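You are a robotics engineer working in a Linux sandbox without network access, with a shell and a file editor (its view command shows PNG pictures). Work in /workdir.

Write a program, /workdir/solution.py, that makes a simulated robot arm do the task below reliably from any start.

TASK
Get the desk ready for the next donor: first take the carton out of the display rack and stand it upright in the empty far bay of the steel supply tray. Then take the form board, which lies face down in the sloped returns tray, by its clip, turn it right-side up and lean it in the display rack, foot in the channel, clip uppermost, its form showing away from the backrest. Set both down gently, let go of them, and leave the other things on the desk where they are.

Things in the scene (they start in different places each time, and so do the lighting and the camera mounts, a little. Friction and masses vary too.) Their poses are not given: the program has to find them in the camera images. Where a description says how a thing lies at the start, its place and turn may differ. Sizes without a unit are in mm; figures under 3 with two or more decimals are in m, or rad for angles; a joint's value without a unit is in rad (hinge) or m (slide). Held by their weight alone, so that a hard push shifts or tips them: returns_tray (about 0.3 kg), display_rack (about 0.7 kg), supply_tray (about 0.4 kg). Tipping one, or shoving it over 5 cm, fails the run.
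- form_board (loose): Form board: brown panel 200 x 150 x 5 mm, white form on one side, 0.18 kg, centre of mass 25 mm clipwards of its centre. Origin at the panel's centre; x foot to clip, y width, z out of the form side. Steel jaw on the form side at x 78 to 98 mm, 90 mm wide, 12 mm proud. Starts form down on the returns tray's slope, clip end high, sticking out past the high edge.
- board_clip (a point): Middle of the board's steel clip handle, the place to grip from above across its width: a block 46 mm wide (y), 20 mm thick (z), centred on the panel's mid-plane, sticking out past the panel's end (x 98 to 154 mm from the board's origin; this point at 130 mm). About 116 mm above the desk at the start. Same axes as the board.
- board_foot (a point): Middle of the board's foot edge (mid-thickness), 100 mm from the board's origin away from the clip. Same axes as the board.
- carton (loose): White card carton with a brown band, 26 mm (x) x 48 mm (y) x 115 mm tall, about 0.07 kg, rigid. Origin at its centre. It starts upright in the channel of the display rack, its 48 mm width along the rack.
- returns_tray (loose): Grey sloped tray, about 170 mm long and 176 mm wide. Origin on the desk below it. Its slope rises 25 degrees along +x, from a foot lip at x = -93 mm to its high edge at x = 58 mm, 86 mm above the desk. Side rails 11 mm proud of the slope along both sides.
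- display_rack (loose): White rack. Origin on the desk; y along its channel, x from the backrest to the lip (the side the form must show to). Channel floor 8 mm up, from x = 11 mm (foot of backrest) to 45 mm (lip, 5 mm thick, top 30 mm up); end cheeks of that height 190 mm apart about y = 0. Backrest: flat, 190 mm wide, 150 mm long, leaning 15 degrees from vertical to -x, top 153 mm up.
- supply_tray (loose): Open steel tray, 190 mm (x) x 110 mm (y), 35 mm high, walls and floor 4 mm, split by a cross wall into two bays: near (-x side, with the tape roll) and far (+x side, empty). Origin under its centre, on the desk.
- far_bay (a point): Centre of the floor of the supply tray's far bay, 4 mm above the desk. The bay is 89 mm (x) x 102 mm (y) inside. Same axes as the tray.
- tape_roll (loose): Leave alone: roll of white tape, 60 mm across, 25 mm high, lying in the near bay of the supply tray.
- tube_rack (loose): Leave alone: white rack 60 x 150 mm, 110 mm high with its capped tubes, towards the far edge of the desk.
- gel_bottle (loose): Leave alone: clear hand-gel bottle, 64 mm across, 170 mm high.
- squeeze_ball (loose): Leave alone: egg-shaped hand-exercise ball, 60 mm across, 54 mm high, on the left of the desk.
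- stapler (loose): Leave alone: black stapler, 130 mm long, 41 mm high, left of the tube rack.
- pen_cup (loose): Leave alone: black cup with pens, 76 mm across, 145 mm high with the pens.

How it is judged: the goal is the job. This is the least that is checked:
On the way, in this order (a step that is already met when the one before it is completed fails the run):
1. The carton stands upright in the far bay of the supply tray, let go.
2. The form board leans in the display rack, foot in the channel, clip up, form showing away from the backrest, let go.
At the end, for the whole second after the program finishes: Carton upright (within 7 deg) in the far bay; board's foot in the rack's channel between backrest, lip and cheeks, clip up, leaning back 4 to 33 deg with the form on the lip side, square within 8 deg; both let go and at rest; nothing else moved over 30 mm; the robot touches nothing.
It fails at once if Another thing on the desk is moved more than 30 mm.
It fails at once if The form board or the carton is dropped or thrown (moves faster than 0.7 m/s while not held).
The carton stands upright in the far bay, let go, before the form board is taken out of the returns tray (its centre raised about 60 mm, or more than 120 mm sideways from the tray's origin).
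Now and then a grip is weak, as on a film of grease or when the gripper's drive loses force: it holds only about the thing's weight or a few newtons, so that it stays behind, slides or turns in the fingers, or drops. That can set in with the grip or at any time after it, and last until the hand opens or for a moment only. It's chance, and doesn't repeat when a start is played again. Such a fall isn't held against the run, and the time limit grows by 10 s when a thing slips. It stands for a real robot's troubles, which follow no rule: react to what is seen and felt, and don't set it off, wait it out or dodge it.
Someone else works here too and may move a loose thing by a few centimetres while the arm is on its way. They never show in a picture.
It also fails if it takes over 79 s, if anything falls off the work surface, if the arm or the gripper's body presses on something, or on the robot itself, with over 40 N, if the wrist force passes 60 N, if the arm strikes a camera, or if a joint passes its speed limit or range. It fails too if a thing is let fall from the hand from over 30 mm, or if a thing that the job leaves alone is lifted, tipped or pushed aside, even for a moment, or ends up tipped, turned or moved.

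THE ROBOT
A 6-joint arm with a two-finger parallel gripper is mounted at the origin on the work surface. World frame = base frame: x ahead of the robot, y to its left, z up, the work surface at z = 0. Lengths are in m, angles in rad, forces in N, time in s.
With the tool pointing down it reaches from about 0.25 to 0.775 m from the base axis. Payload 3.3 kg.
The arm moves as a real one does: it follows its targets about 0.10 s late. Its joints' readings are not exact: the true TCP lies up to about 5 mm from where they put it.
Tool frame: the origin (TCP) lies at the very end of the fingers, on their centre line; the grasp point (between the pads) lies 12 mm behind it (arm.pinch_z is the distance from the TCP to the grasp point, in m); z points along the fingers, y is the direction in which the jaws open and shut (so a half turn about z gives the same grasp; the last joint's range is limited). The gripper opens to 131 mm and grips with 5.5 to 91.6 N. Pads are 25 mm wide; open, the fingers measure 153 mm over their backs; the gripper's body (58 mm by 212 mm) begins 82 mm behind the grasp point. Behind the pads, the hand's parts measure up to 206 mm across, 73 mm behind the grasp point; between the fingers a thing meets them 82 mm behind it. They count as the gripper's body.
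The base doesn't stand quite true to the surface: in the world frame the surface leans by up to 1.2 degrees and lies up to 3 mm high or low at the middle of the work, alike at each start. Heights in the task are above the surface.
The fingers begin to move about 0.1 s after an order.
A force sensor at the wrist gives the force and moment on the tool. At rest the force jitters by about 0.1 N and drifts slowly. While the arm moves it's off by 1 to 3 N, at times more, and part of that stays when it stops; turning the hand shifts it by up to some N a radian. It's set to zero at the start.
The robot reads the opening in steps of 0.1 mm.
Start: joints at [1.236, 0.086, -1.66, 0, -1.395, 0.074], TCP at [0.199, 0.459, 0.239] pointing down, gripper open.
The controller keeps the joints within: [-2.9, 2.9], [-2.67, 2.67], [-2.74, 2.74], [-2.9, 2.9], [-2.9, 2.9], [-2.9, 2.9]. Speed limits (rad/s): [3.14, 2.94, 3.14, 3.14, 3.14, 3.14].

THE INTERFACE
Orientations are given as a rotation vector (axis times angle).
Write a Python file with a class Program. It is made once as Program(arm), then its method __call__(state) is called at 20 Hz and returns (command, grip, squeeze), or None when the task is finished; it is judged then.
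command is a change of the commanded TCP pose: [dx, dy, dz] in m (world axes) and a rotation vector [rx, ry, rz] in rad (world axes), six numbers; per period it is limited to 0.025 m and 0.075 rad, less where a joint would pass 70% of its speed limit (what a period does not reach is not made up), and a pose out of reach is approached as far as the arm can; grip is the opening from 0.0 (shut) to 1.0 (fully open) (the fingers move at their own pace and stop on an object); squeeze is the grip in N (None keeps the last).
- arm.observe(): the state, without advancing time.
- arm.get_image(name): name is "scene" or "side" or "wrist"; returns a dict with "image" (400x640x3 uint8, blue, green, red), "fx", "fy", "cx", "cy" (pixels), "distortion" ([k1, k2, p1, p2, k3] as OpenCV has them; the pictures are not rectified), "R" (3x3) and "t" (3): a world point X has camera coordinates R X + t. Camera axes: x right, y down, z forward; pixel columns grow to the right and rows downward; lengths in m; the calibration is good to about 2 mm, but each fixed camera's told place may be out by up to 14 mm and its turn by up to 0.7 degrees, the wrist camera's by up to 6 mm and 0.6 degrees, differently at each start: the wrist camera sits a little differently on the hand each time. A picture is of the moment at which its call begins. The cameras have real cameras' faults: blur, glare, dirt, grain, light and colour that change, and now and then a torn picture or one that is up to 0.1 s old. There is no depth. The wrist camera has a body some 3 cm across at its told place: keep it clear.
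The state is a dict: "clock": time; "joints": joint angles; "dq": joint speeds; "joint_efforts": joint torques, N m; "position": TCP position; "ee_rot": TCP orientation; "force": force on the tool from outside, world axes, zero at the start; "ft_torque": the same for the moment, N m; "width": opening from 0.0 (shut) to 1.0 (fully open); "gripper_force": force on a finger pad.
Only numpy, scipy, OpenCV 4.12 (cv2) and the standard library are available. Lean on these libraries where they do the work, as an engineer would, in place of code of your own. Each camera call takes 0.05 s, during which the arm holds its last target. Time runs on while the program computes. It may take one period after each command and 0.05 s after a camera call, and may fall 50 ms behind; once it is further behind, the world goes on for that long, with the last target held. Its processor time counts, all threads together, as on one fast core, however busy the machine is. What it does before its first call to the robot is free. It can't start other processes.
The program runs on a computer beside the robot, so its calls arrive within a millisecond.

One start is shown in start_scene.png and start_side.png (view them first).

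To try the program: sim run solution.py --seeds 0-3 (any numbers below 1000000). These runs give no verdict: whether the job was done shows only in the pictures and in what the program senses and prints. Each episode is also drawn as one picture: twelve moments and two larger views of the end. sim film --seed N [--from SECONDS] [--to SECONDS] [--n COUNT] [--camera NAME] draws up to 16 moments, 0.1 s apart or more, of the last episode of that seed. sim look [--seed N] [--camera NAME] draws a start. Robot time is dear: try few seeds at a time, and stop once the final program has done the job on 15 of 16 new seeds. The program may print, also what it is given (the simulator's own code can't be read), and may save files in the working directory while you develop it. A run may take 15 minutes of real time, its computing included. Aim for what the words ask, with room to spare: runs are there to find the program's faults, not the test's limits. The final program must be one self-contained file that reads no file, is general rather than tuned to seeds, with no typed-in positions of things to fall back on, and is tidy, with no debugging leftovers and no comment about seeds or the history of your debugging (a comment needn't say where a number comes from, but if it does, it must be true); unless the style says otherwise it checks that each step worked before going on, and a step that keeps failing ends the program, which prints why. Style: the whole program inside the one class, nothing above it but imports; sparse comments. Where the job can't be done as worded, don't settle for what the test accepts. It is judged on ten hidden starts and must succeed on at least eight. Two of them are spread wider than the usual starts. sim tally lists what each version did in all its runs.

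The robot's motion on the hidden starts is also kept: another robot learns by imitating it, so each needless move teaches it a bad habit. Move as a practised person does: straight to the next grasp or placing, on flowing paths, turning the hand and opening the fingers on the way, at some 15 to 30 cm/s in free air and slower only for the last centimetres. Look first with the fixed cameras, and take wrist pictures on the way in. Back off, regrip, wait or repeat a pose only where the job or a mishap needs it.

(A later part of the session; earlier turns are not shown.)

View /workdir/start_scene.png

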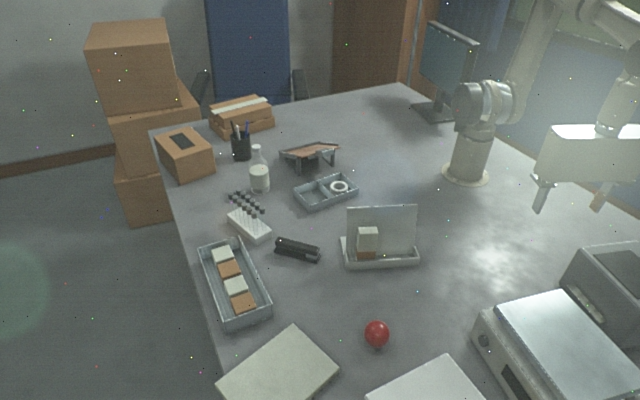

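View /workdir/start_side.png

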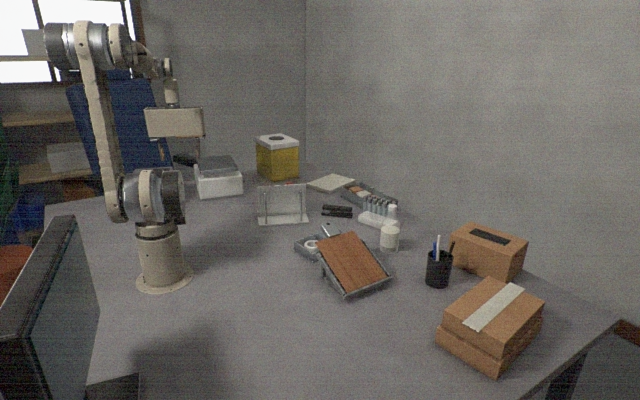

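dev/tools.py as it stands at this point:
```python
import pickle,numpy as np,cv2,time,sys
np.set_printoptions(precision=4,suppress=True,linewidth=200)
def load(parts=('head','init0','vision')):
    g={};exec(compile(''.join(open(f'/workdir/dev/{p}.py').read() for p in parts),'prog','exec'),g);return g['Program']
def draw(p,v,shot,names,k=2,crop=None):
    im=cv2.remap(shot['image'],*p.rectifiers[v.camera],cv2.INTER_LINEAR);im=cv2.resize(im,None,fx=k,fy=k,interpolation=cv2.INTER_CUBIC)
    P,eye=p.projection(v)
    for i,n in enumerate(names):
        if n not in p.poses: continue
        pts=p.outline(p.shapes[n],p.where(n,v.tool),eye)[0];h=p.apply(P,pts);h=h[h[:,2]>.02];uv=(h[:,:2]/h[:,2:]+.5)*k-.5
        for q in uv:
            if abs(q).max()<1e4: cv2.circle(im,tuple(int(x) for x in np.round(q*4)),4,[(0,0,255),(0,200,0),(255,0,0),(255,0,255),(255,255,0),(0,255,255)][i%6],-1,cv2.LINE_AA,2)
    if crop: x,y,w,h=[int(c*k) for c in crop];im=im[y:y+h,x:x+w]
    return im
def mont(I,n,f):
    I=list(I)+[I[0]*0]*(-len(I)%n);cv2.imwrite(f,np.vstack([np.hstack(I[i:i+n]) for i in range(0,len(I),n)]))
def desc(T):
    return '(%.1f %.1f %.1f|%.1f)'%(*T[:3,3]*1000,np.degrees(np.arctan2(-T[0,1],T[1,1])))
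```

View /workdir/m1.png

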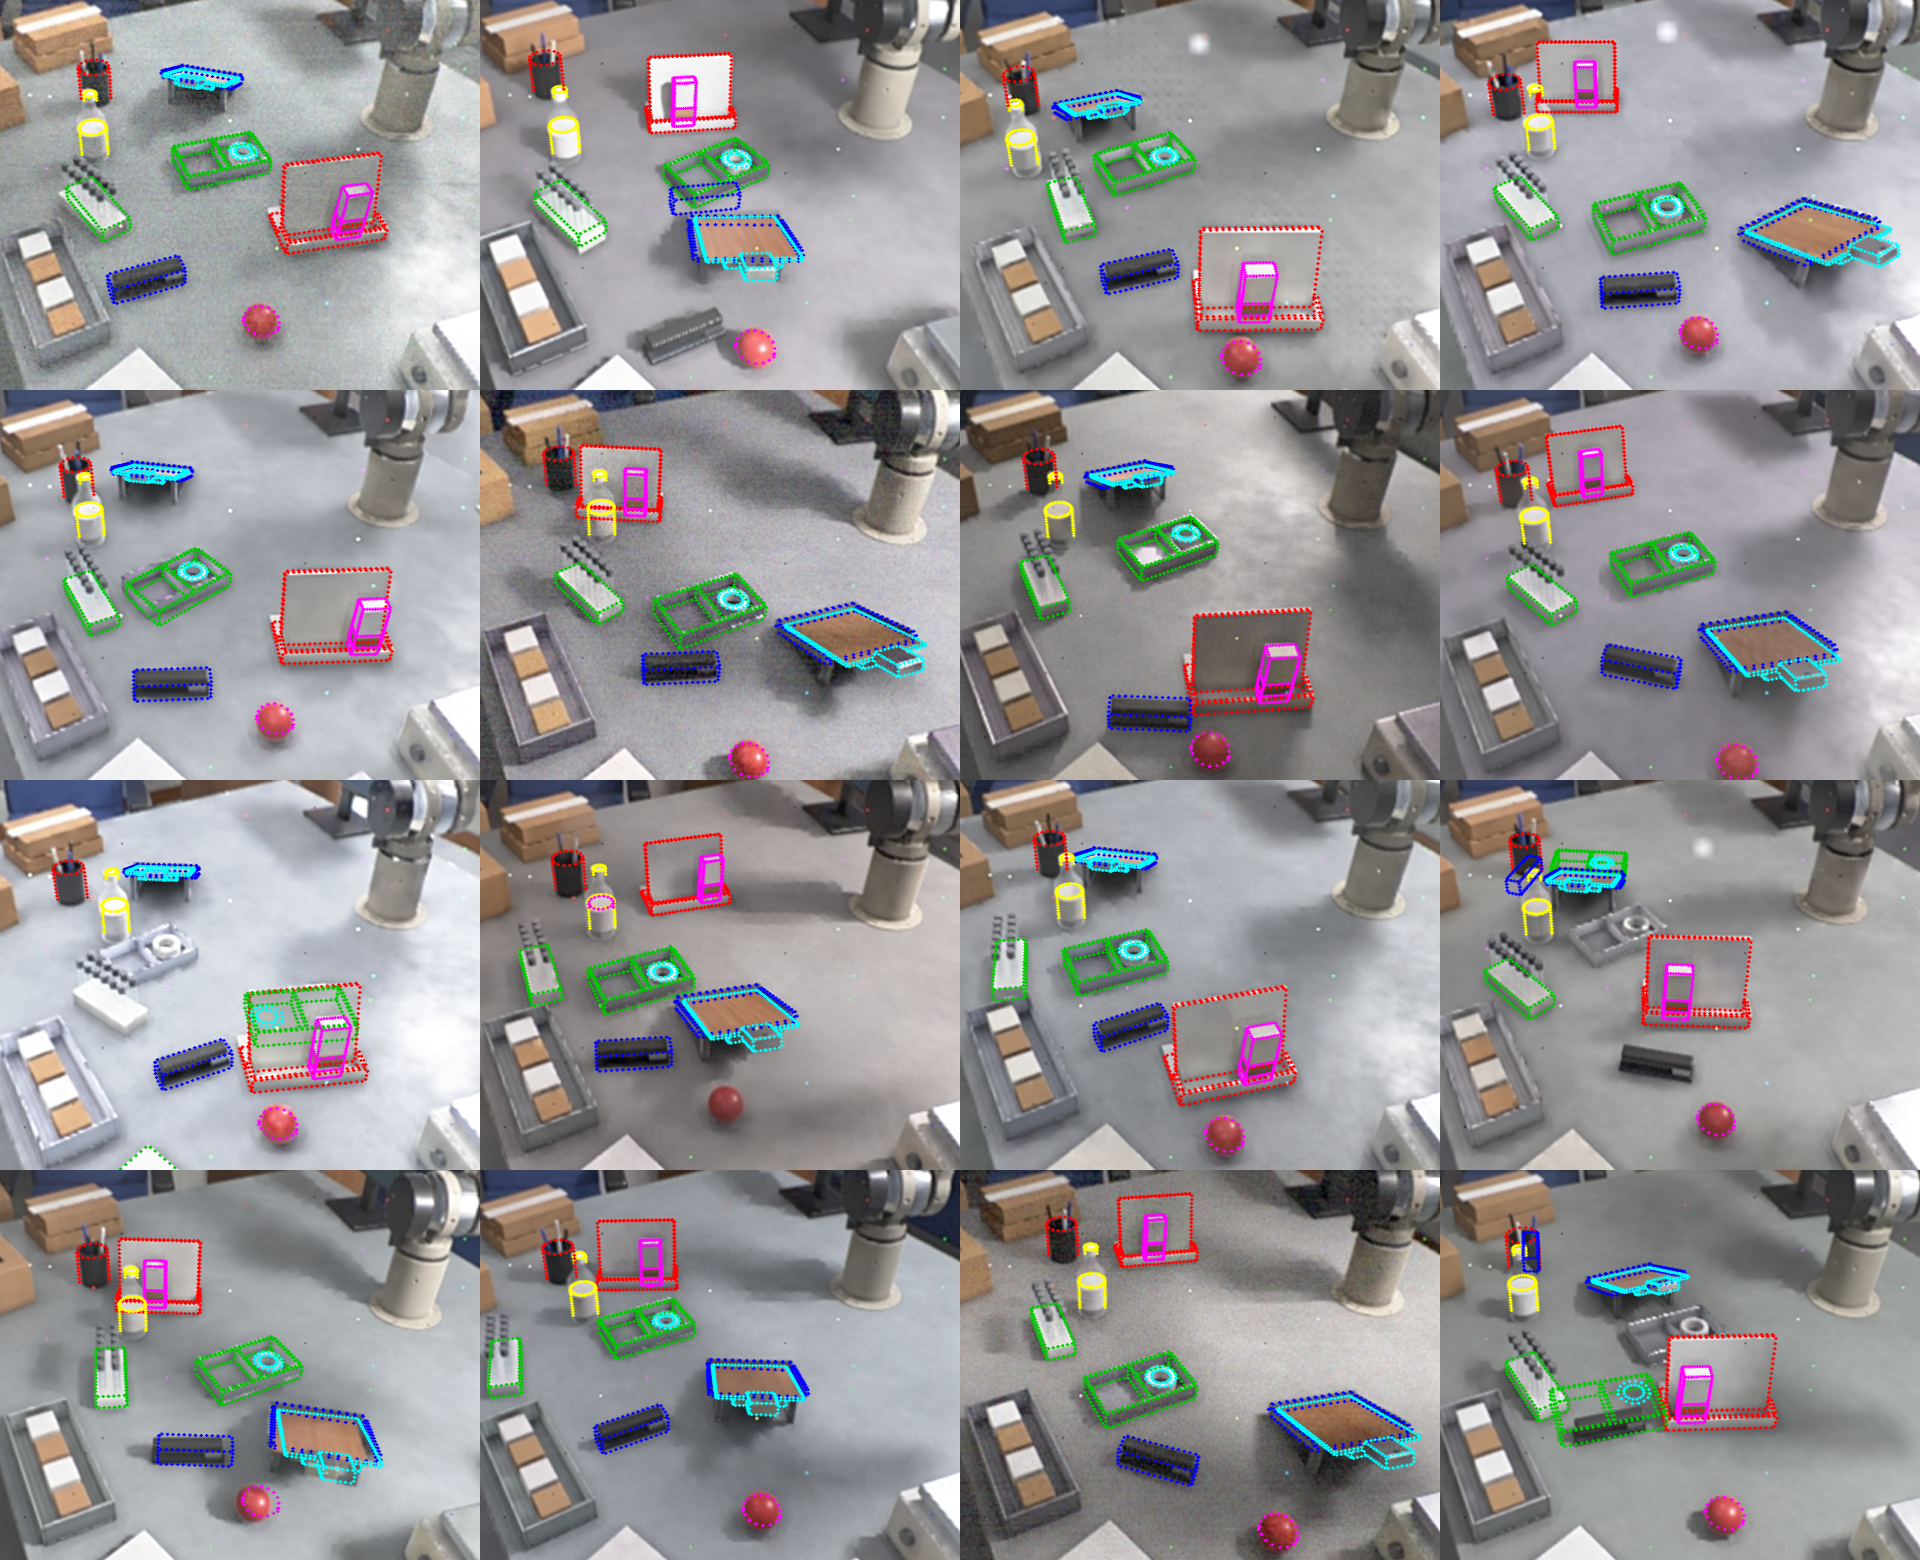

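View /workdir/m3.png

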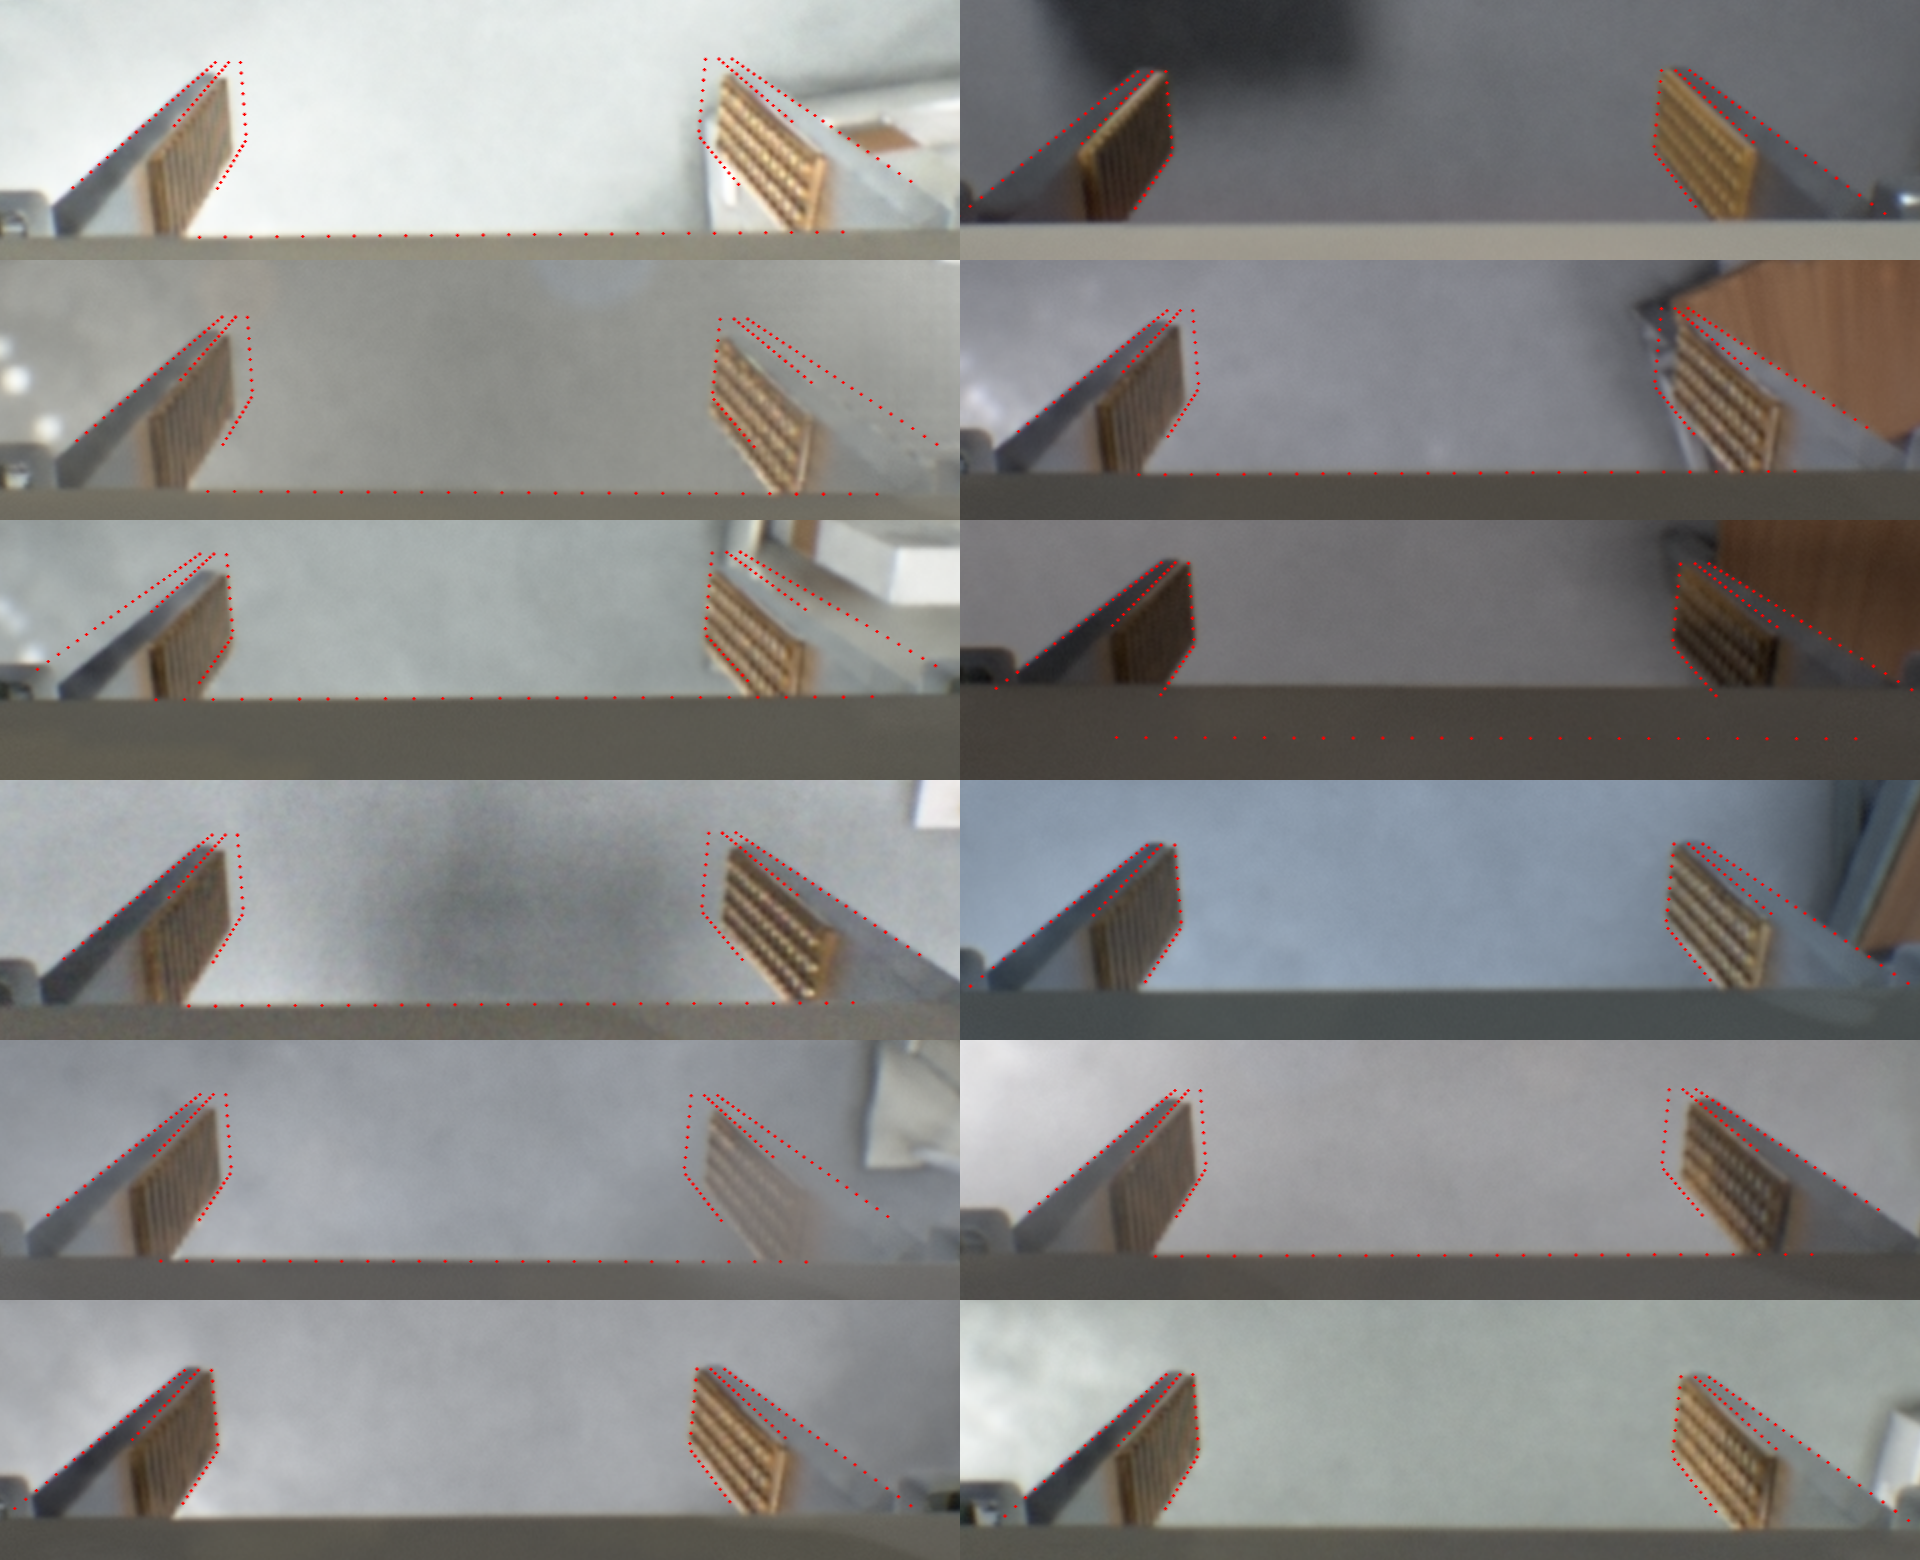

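```bash
cd /workdir; cat > dev/t2.py <<'E'
from tools import *
Pr=load();sides=(-1,1)
p0=Pr(None);back = p0.pose((0.011, 0, 0.008), (0, -np.radians(15), 0));slope = p0.pose((0.058, 0, 0.086), (0, -np.radians(25), 0))
def fingers(a,body):
    return p0.shape(lines=[np.multiply(l,(1,s,1)) for s in sides for l in [[(12.5,65.5,0),(-12.5,65.5,0)],[(-12.5,65.5,0),(a[0],65.5,-25)],[(12.5,a[1],-2),(12.5,a[2],-48)],[(12.5,a[3],-2),(12.5,a[4],-75)],[(12.5,66,a[5]),(12.5,71,a[5])]]+[[(a[6],0,a[7]),(a[6],30,a[7])]]*body],spacing=3)
def tune(name,f,a,cases,rng=3,step=.25):
    for i in range(len(a)):
        xs=a[i]+p0.spread(rng,step);S=[]
        for x in xs:
            b=list(a);b[i]=x;sh=f(b);t=0
            for p,V in cases: p.shapes[name]=sh;t+=p.scores(name,V,[p.where(name)],np.zeros((1,3)),.0005,1000)[0,0]
            S.append(t)
        if np.ptp(S)>0: a[i]=float(xs[np.argmax(S)])
    print(name,a,max(S)/len(cases))
D=[pickle.load(open(f'data/s{s}.pkl','rb')) for s in range(16)]
a=[-12.5,67.5,67.5,71,76.5,0,29,-116]
for it in range(3):
    cases=[];A=[];b=[]
    for d in D:
        p=Pr(None);p.tool=p.pose(d['state']['position'],d['state']['ee_rot']);p.shapes['fingers']=fingers(a,0)
        v=p.develop('wrist',d['wrist'][:2],.131);p.calibrate_wrist(v);cases.append((p,[v]))
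        row=270+np.abs(np.gradient(v.planes[270:350,280:380],axis=0)).mean(1).sum(1).argmax()
        T=p.mount@p.poses['wrist'];r=T[:3,:3]@np.linalg.inv(v.K)@[330,row,1];n=np.array([r[2],-r[0]]);A.append(n);b.append(n@T[[0,2],3])
        if it==2: print(T[:3,3]*1000,cv2.Rodrigues(p.poses['wrist'][:3,:3])[0].ravel()*57.3,row,p.support('fingers',[v])[0])
    x=np.linalg.lstsq(A,b)[0];print('body',x,(np.array(A)@x-b)*1000)
    tune('fingers',lambda a:fingers(a,0),a,cases)
cases=[]
for d in D:
    p=Pr(None);p.tool=np.eye(4);V=[p.develop(n,d[n],.131) for n in p.CAMERAS[:2]];p.survey(V);p.fit(['carton'],V);cases.append((p,V))
a=[-50,100,-6,5,-38,-31,67,73]
for it in range(2): tune('rack',lambda a:p0.shape([(a[0],50,-a[1],a[1],0,8),(45,50,-a[1],a[1],8,30),(a[2],0,-95,95,0,150,back)]+[(a[3],45,95*s,a[1]*s,8,30) for s in sides],[[(a[4],y,8),(a[5],y,130)] for y in (-a[6],-a[7],a[6],a[7])]),a,cases,[25,5][it],1)
a=[-167,88,84,16,-172,-5]
for it in range(2): tune('returns',lambda a:p0.shape([(a[0],0,-a[1],a[1],a[5],0,slope),(a[4],a[0],-a[1],a[1],a[5],a[3],slope)]+[(a[0],0,a[2]*s,a[1]*s,0,11,slope) for s in sides]),a,cases,3,.5)
a=[-81,-51]
tune('carton',lambda a:p0.shape([(-13,13,-24,24,-100,15),(-13.3,13.3,-24.3,24.3,*a)],spacing=5),a,[(p,V[:1]) for p,V in cases],12,1)
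L,P=pickle.load(open('data/survey0.pkl','rb'))
p=Pr(None);p.shapes['fingers']=fingers([-12.5,67.5,67.5,71,76.5,0,29,-116],0);V=[];I=[]
for i,(n,tag,st,c) in enumerate(P):
    p.tool=p.pose(st['position'],st['ee_rot']);v=p.develop(n,[c],st['width']*.131);V.append(v)
    if i==2: p.calibrate_wrist(v);p.survey(V[:2])
    if i>2 and n=='wrist':
        t=time.process_time();p.fit(p.TRACKED,[v]);t=time.process_time()-t
        print(i,tag,'%.3f'%t,*[desc(p.poses[n])+'%.2f/%d'%p.support(n,[v]) for n in p.TRACKED],p.poses['wrist'][:3,3]*1000)
        if tag=='still' or i in(11,13,22): I.append(draw(p,v,c,p.TRACKED,1.5,(130,20,426,300)))
mont(I,3,'m1.png')
E
python3 dev/t2.py
```

View /workdir/m1.png

```text
body [ 0.0279 -0.1013] [ 0.6487 -0.2868  0.0708  0.1    -0.0206  0.2396 -0.2978 -0.1846  0.0519  0.3298 -0.1597 -0.1032  0.0421  0.0618 -0.1029 -0.3881]
fingers [-10.0, 64.5, 64.75, 71.0, 76.25, -1.75, 29, -116] 0.8836564
body [ 0.0266 -0.0995] [-0.098  -0.216   0.1413  0.1819 -0.1235  0.1321 -0.1474 -0.2696  0.1875  0.3905 -0.0731 -0.1033  0.079   0.2205  0.077  -0.3787]
fingers [-10.0, 65.0, 64.25, 71.0, 76.0, -2.0, 29, -116] 0.8996137
[  76.5781   -9.301  -178.4732] [-0.0247  0.0848  0.278 ] 317 0.8744868843719358
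[  75.6972   -3.8676 -179.7417] [0.0631 0.0978 0.0461] 311 0.8085384651269436
[  77.4513   -8.0064 -181.3598] [ 0.0416 -0.2388 -0.3217] 315 0.8503130971791618
[  73.1272   -7.364  -178.2788] [0.006  0.0091 0.2553] 306 0.8940840032318559
[  72.3376   -7.7293 -184.62  ] [-0.0268  0.0073  0.1378] 289 0.8660116755994428
[  69.4584   -8.4104 -182.93  ] [-0.0525 -0.1656 -0.0634] 283 0.9097584322402946
[  73.5023   -9.2311 -176.0816] [ 0.1033 -0.0193  0.0428] 312 0.8908066752123047
[  73.1215   -6.1609 -178.6979] [ 0.2067 -0.0122  0.1356] 305 0.8636723569145726
[  74.6365   -4.9636 -179.1802] [ 0.0296 -0.2537 -0.2631] 310 0.7867227704377534
[  73.5565   -9.6414 -178.9378] [-0.0372 -0.1485 -0.1356] 307 0.8780581161392422
[  76.8227   -3.7904 -182.9182] [-0.043   0.0218  0.1536] 308 0.8915006706399823
[  77.9455   -8.8017 -182.3004] [ 0.0375 -0.2858 -0.2446] 314 0.898418365471696
[  71.2743   -7.5006 -177.1344] [0.1092 0.1375 0.0059] 302 0.9344665719750834
[  73.5973  -10.32   -177.5043] [ 0.0098 -0.1756 -0.2343] 310 0.9342502711085623
[  76.0254   -8.6202 -179.381 ] [ 0.031  -0.0065  0.0714] 314 0.8961956193532079
[  72.3984   -2.0759 -177.1962] [0.1523 0.0039 0.0968] 305 0.9011653159304954
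body [ 0.0265 -0.0996] [-0.0906 -0.2527  0.0988  0.1311 -0.1552  0.1466 -0.1168 -0.2263  0.1813  0.3983 -0.1115 -0.0658  0.0486  0.2368  0.0579 -0.2801]
fingers [-10.0, 65.25, 64.25, 71.0, 75.75, -2.25, 29, -116] 0.90160877
rack [-65.0, 100.0, -2.0, 23.0, -53.0, -50.0, 68.0, 68.0] 0.65022045
rack [-65.0, 100.0, -2.0, 23.0, -50.0, -54.0, 68.0, 68.0] 0.65127295
returns [-170.0, 85.0, 83.5, 16.0, -169.0, -4.0] 0.6201569
returns [-172.5, 85.0, 82.0, 16.0, -169.0, -4.0] 0.6321578
carton [-78.0, -51.0] 0.53414434
3 still 0.005 (373.3 219.3 -1.0|74.2)0.40/165 (463.4 -42.3 -2.2|-8.9)0.00/0 (374.3 -300.0 -0.5|46.4)0.00/0 (355.1 250.0 110.7|77.6)0.52/67 (450.0 -217.7 115.3|46.1)0.00/0 [ 0.7337 -6.9693 -2.5749]
4 still 0.005 (374.4 219.4 -1.0|74.6)0.45/104 (464.4 -41.8 -2.2|-8.9)0.00/0 (375.4 -299.6 -0.6|46.4)0.00/0 (355.9 250.7 111.5|76.3)0.37/78 (451.1 -217.2 115.3|46.2)0.00/0 [ 0.6631 -6.8711 -2.578 ]
5 still 0.006 (375.2 220.5 0.3|74.4)0.25/151 (464.7 -42.5 -1.2|-8.6)0.45/80 (375.3 -300.6 0.5|46.3)0.00/0 (356.6 251.5 112.1|76.7)0.25/77 (451.2 -218.2 116.3|46.1)0.00/0 [ 0.3775 -6.789  -2.6387]
6 mov 0.006 (375.1 220.9 0.8|74.3)0.26/154 (464.9 -42.3 -1.0|-8.4)0.45/88 (375.4 -300.6 0.6|46.3)0.00/0 (356.7 251.8 112.3|76.8)0.27/77 (451.4 -218.1 116.4|46.1)0.00/0 [ 0.3731 -6.7168 -2.7475]
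7 mov 0.007 (375.2 221.2 1.1|74.3)0.23/165 (465.2 -42.2 -0.6|-8.4)0.45/116 (375.4 -300.6 0.8|46.3)0.00/0 (356.7 251.9 112.2|76.8)0.30/79 (451.4 -218.1 116.7|46.1)0.00/0 [ 0.3889 -6.6702 -2.7623]
8 mov 0.010 (375.1 221.2 1.0|74.3)0.22/175 (465.1 -42.5 -0.7|-8.4)0.37/146 (375.3 -300.8 0.8|46.3)0.00/0 (356.5 251.8 111.9|77.0)0.17/108 (451.3 -218.3 116.7|46.1)0.00/0 [ 0.3767 -6.5843 -2.7896]
9 mov 0.032 (375.3 221.0 0.9|74.3)0.18/158 (465.2 -42.7 -1.0|-8.3)0.44/200 (375.4 -301.0 0.6|46.3)0.00/0 (356.5 251.6 111.9|77.2)0.19/107 (451.5 -218.5 116.5|46.1)0.00/0 [ 0.2127 -6.3637 -2.7931]
10 mov 0.032 (375.8 221.3 1.2|74.5)0.17/173 (466.2 -42.6 -1.0|-8.1)0.41/204 (376.3 -300.9 0.6|46.4)0.00/0 (356.7 251.8 112.0|77.3)0.13/109 (452.5 -218.2 116.5|46.2)0.00/0 [-0.6135 -6.0313 -2.823 ]
11 mov 0.032 (376.1 221.4 1.5|74.7)0.21/208 (467.1 -42.4 -0.6|-7.9)0.45/206 (377.1 -300.7 0.8|46.5)0.00/0 (356.9 251.9 112.5|77.2)0.14/112 (453.3 -217.9 116.8|46.2)0.00/0 [-1.4402 -5.5729 -2.7918]
12 mov 0.032 (376.5 221.4 1.6|74.8)0.19/175 (468.0 -42.2 -0.2|-7.8)0.50/220 (377.9 -300.6 1.0|46.5)0.00/0 (357.0 252.0 112.5|77.3)0.17/82 (454.0 -217.7 117.1|46.3)0.00/0 [-2.0597 -5.4915 -2.942 ]
13 mov 0.029 (376.8 221.3 1.7|74.9)0.21/103 (468.6 -42.1 0.2|-7.7)0.50/210 (378.4 -300.6 1.3|46.6)0.00/0 (357.2 252.0 112.6|77.3)0.00/0 (454.5 -217.5 117.4|46.3)0.00/0 [-2.43   -5.525  -3.0625]
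14 mov 0.017 (377.0 221.3 1.7|74.9)0.18/64 (469.0 -42.0 0.4|-7.6)0.51/211 (378.8 -300.6 1.5|46.6)0.00/0 (357.3 251.9 112.5|77.3)0.00/0 (454.9 -217.5 117.6|46.3)0.00/0 [-2.6519 -5.5756 -3.1635]
15 mov 0.017 (377.3 221.5 1.6|75.0)0.08/44 (469.8 -41.7 0.4|-7.5)0.51/211 (379.4 -300.3 1.4|46.6)0.00/0 (357.5 252.1 112.5|77.4)0.00/0 (455.5 -217.1 117.5|46.4)0.00/0 [-2.8992 -5.5578 -3.3335]
16 mov 0.005 (377.5 221.7 1.6|75.0)0.08/43 (470.4 -41.3 0.6|-7.3)0.51/211 (380.0 -300.0 1.4|46.7)0.00/0 (357.6 252.2 112.4|77.5)0.00/0 (456.1 -216.8 117.6|46.4)0.00/0 [-3.1461 -5.5661 -3.4793]
17 still 0.006 (377.7 221.8 1.7|75.1)0.07/44 (471.0 -41.1 0.8|-7.2)0.52/211 (380.5 -299.8 1.4|46.7)0.00/0 (357.7 252.3 112.4|77.5)0.00/0 (456.5 -216.5 117.7|46.4)0.00/0 [-3.3954 -5.5843 -3.6009]
18 still 0.005 (377.8 221.9 1.6|75.1)0.00/0 (471.3 -41.0 0.8|-7.1)0.48/180 (380.7 -299.8 1.4|46.7)0.00/0 (357.7 252.3 112.4|77.6)0.00/0 (456.7 -216.4 117.7|46.5)0.00/0 [-3.6046 -5.5973 -3.6796]
19 still 0.006 (377.9 221.8 1.7|75.2)0.00/0 (471.4 -40.9 0.9|-7.1)0.67/64 (381.8 -299.8 1.6|46.9)0.37/74 (357.7 252.3 112.4|77.6)0.00/0 (461.5 -217.0 117.8|45.9)0.52/164 [-3.7257 -5.6865 -3.6717]
20 mov 0.006 (377.9 221.9 1.6|75.2)0.00/0 (471.4 -40.8 0.8|-7.1)0.67/58 (382.4 -299.5 2.0|46.9)0.39/75 (357.7 252.4 112.3|77.6)0.00/0 (462.4 -216.4 119.0|45.7)0.54/164 [-3.7485 -5.6837 -3.5519]
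21 mov 0.006 (377.8 222.0 1.5|75.2)0.00/0 (471.3 -40.6 0.6|-7.1)0.56/39 (383.1 -299.6 1.8|47.1)0.37/84 (357.6 252.5 112.2|77.6)0.00/0 (462.8 -216.1 119.0|45.7)0.70/169 [-3.6836 -5.7794 -3.3194]
22 mov 0.006 (377.7 222.0 1.4|75.2)0.00/0 (471.2 -40.6 0.5|-7.1)0.55/41 (383.6 -299.1 2.0|47.4)0.49/91 (357.6 252.5 112.1|77.6)0.00/0 (462.9 -216.1 118.5|45.8)0.64/167 [-3.6435 -5.8961 -3.1854]
23 mov 0.005 (377.6 222.0 1.4|75.1)0.00/0 (471.0 -40.7 0.4|-7.1)0.59/56 (383.7 -298.9 2.0|47.4)0.47/84 (357.6 252.5 112.1|77.6)0.00/0 (462.9 -216.2 117.9|46.0)0.38/150 [-3.4424 -5.9208 -3.1262]
24 mov 0.006 (377.5 222.1 1.4|75.1)0.00/0 (470.8 -40.7 0.3|-7.1)0.58/63 (383.7 -298.7 2.0|47.5)0.64/81 (357.6 252.5 112.1|77.6)0.00/0 (463.0 -216.3 117.5|46.1)0.39/146 [-3.2735 -5.9683 -3.072 ]
25 mov 0.006 (377.5 222.1 1.5|75.1)0.00/0 (470.7 -40.7 0.2|-7.1)0.59/60 (383.8 -298.7 2.0|47.5)0.71/81 (357.6 252.5 112.1|77.5)0.00/0 (463.1 -216.3 117.3|46.2)0.53/145 [-3.1378 -5.9628 -3.0591]
26 still 0.006 (377.4 222.1 1.5|75.1)0.00/0 (470.7 -40.7 0.2|-7.1)0.60/60 (383.8 -298.7 1.9|47.6)0.77/81 (357.6 252.5 112.2|77.5)0.00/0 (463.2 -216.4 117.1|46.3)0.55/145 [-3.0166 -5.9395 -3.0697]
29 still 0.008 (377.3 221.8 1.4|75.1)0.24/59 (470.5 -41.0 0.0|-7.1)0.48/148 (383.7 -299.8 1.2|47.6)0.20/91 (357.3 252.2 112.1|77.6)0.00/0 (463.1 -217.0 116.7|46.2)0.50/165 [-3.0996 -5.6549 -2.8755]
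30 still 0.015 (377.3 221.9 1.5|75.1)0.45/54 (470.5 -40.9 0.0|-7.1)0.00/0 (383.7 -299.8 1.2|47.6)0.00/0 (357.4 252.2 112.1|77.6)0.21/37 (463.1 -216.9 116.7|46.2)0.00/0 [-3.0526 -5.6972 -2.9062]
```

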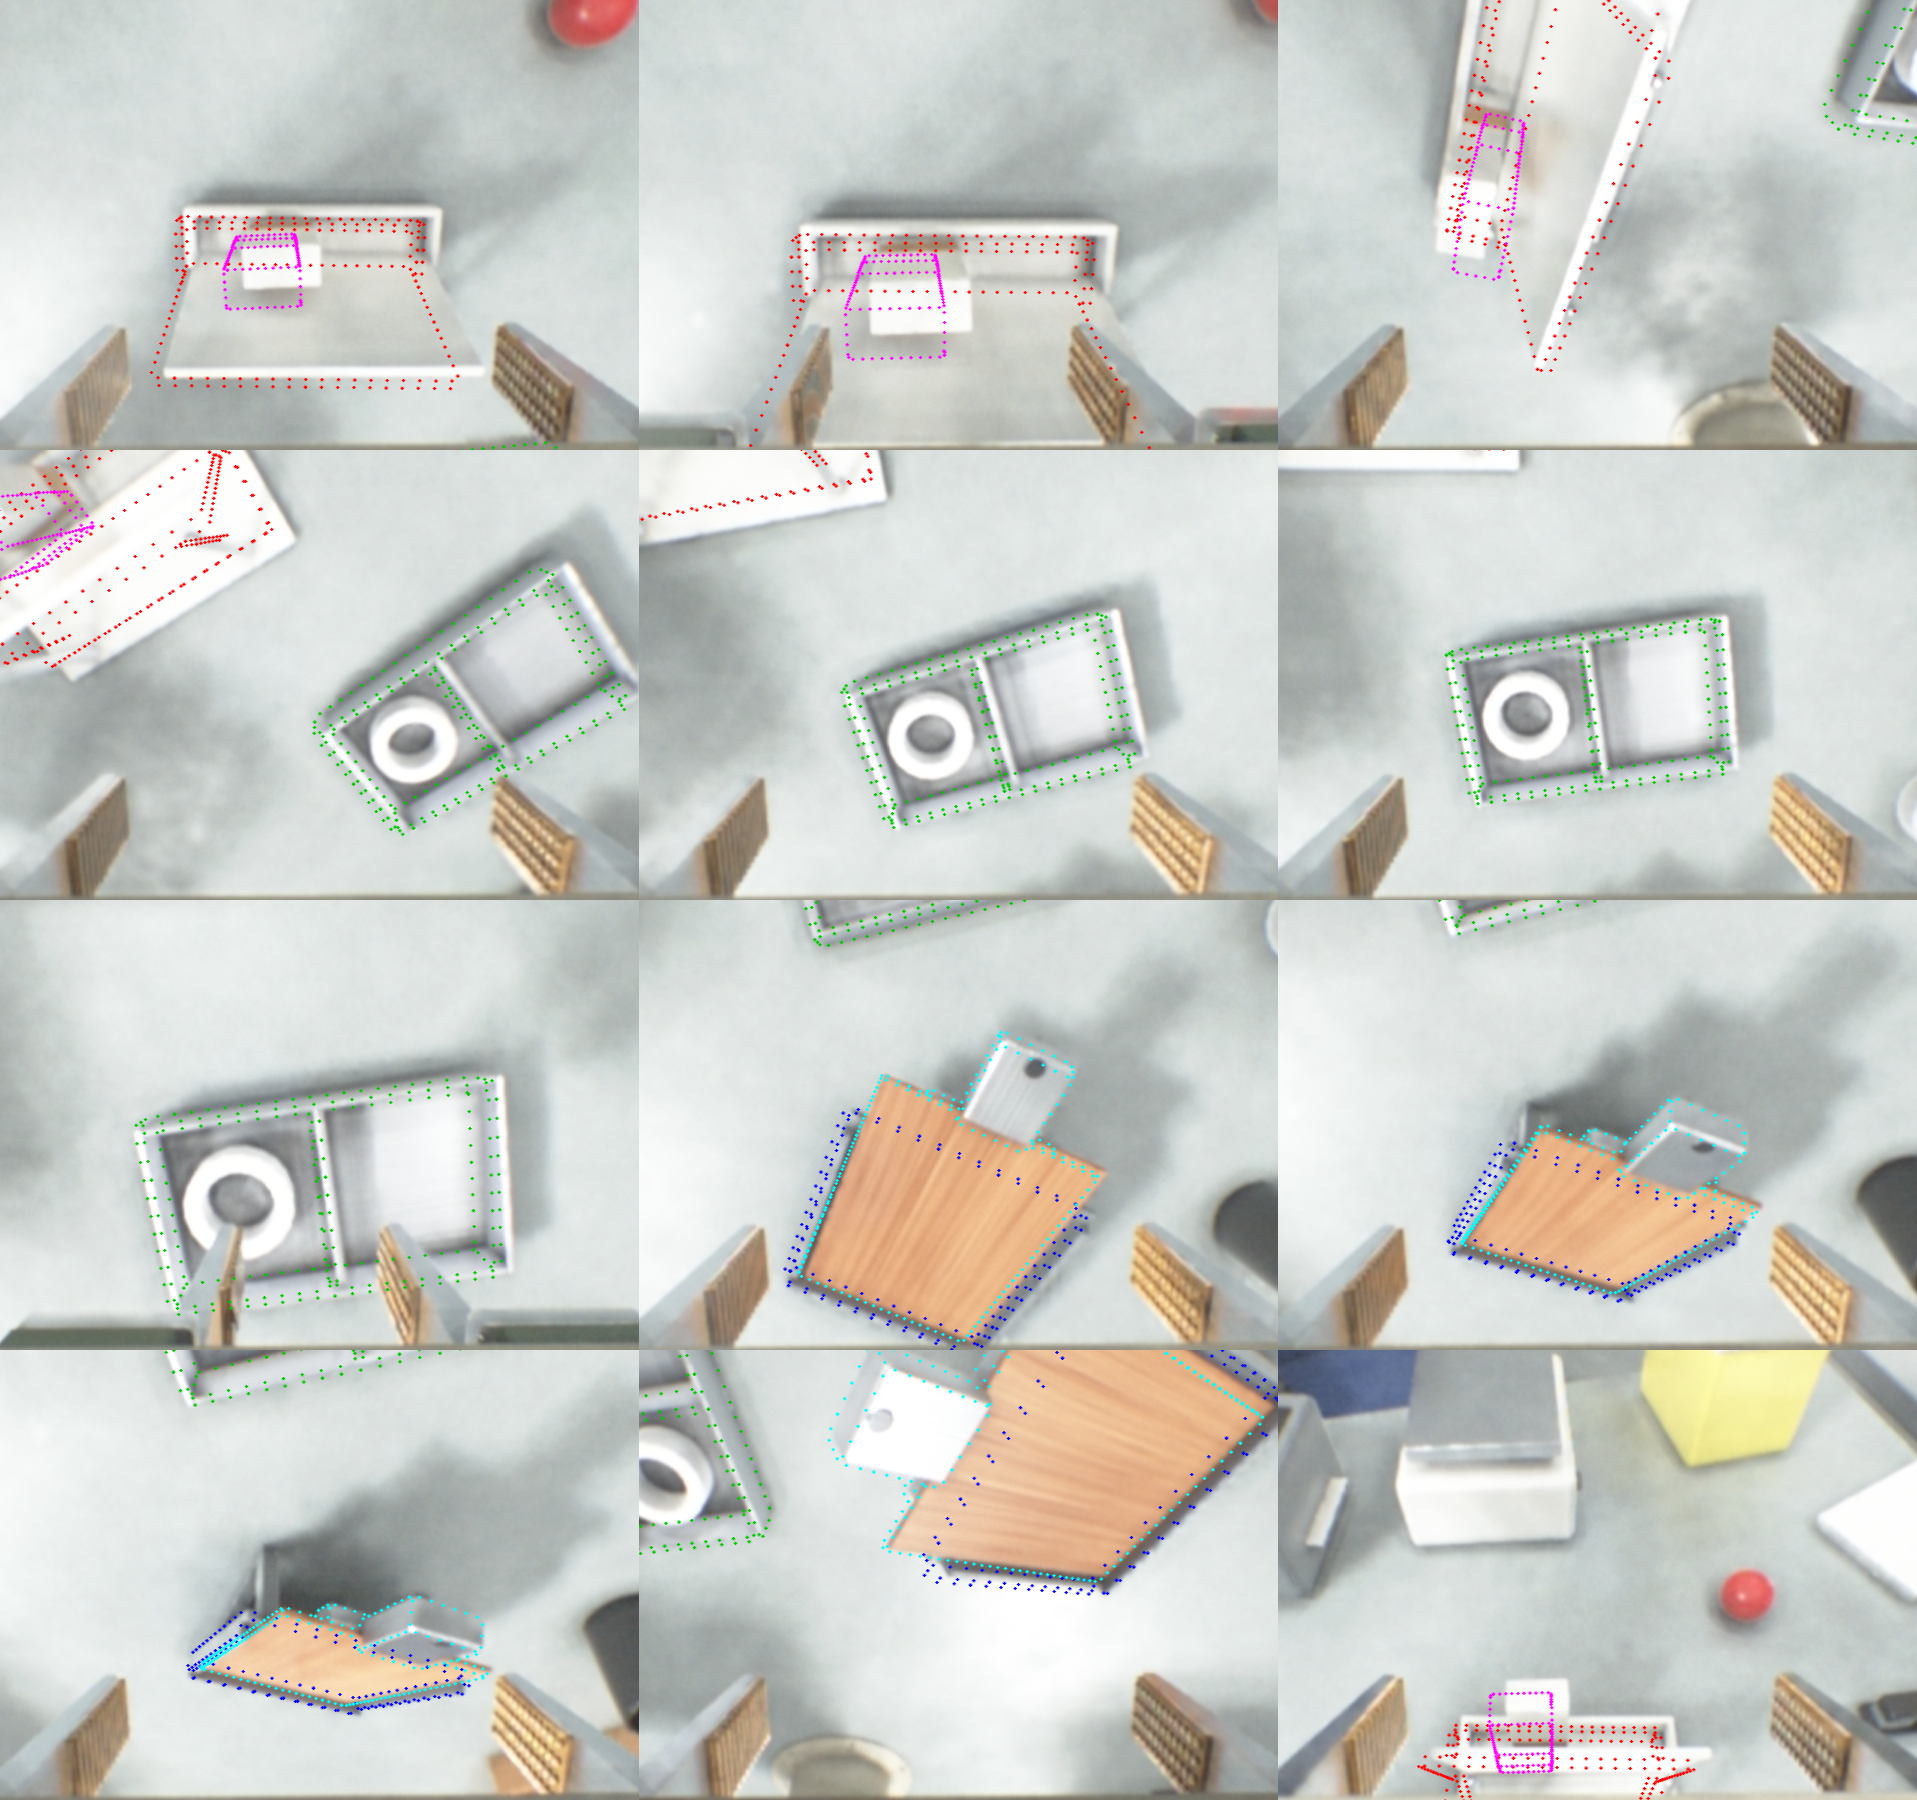

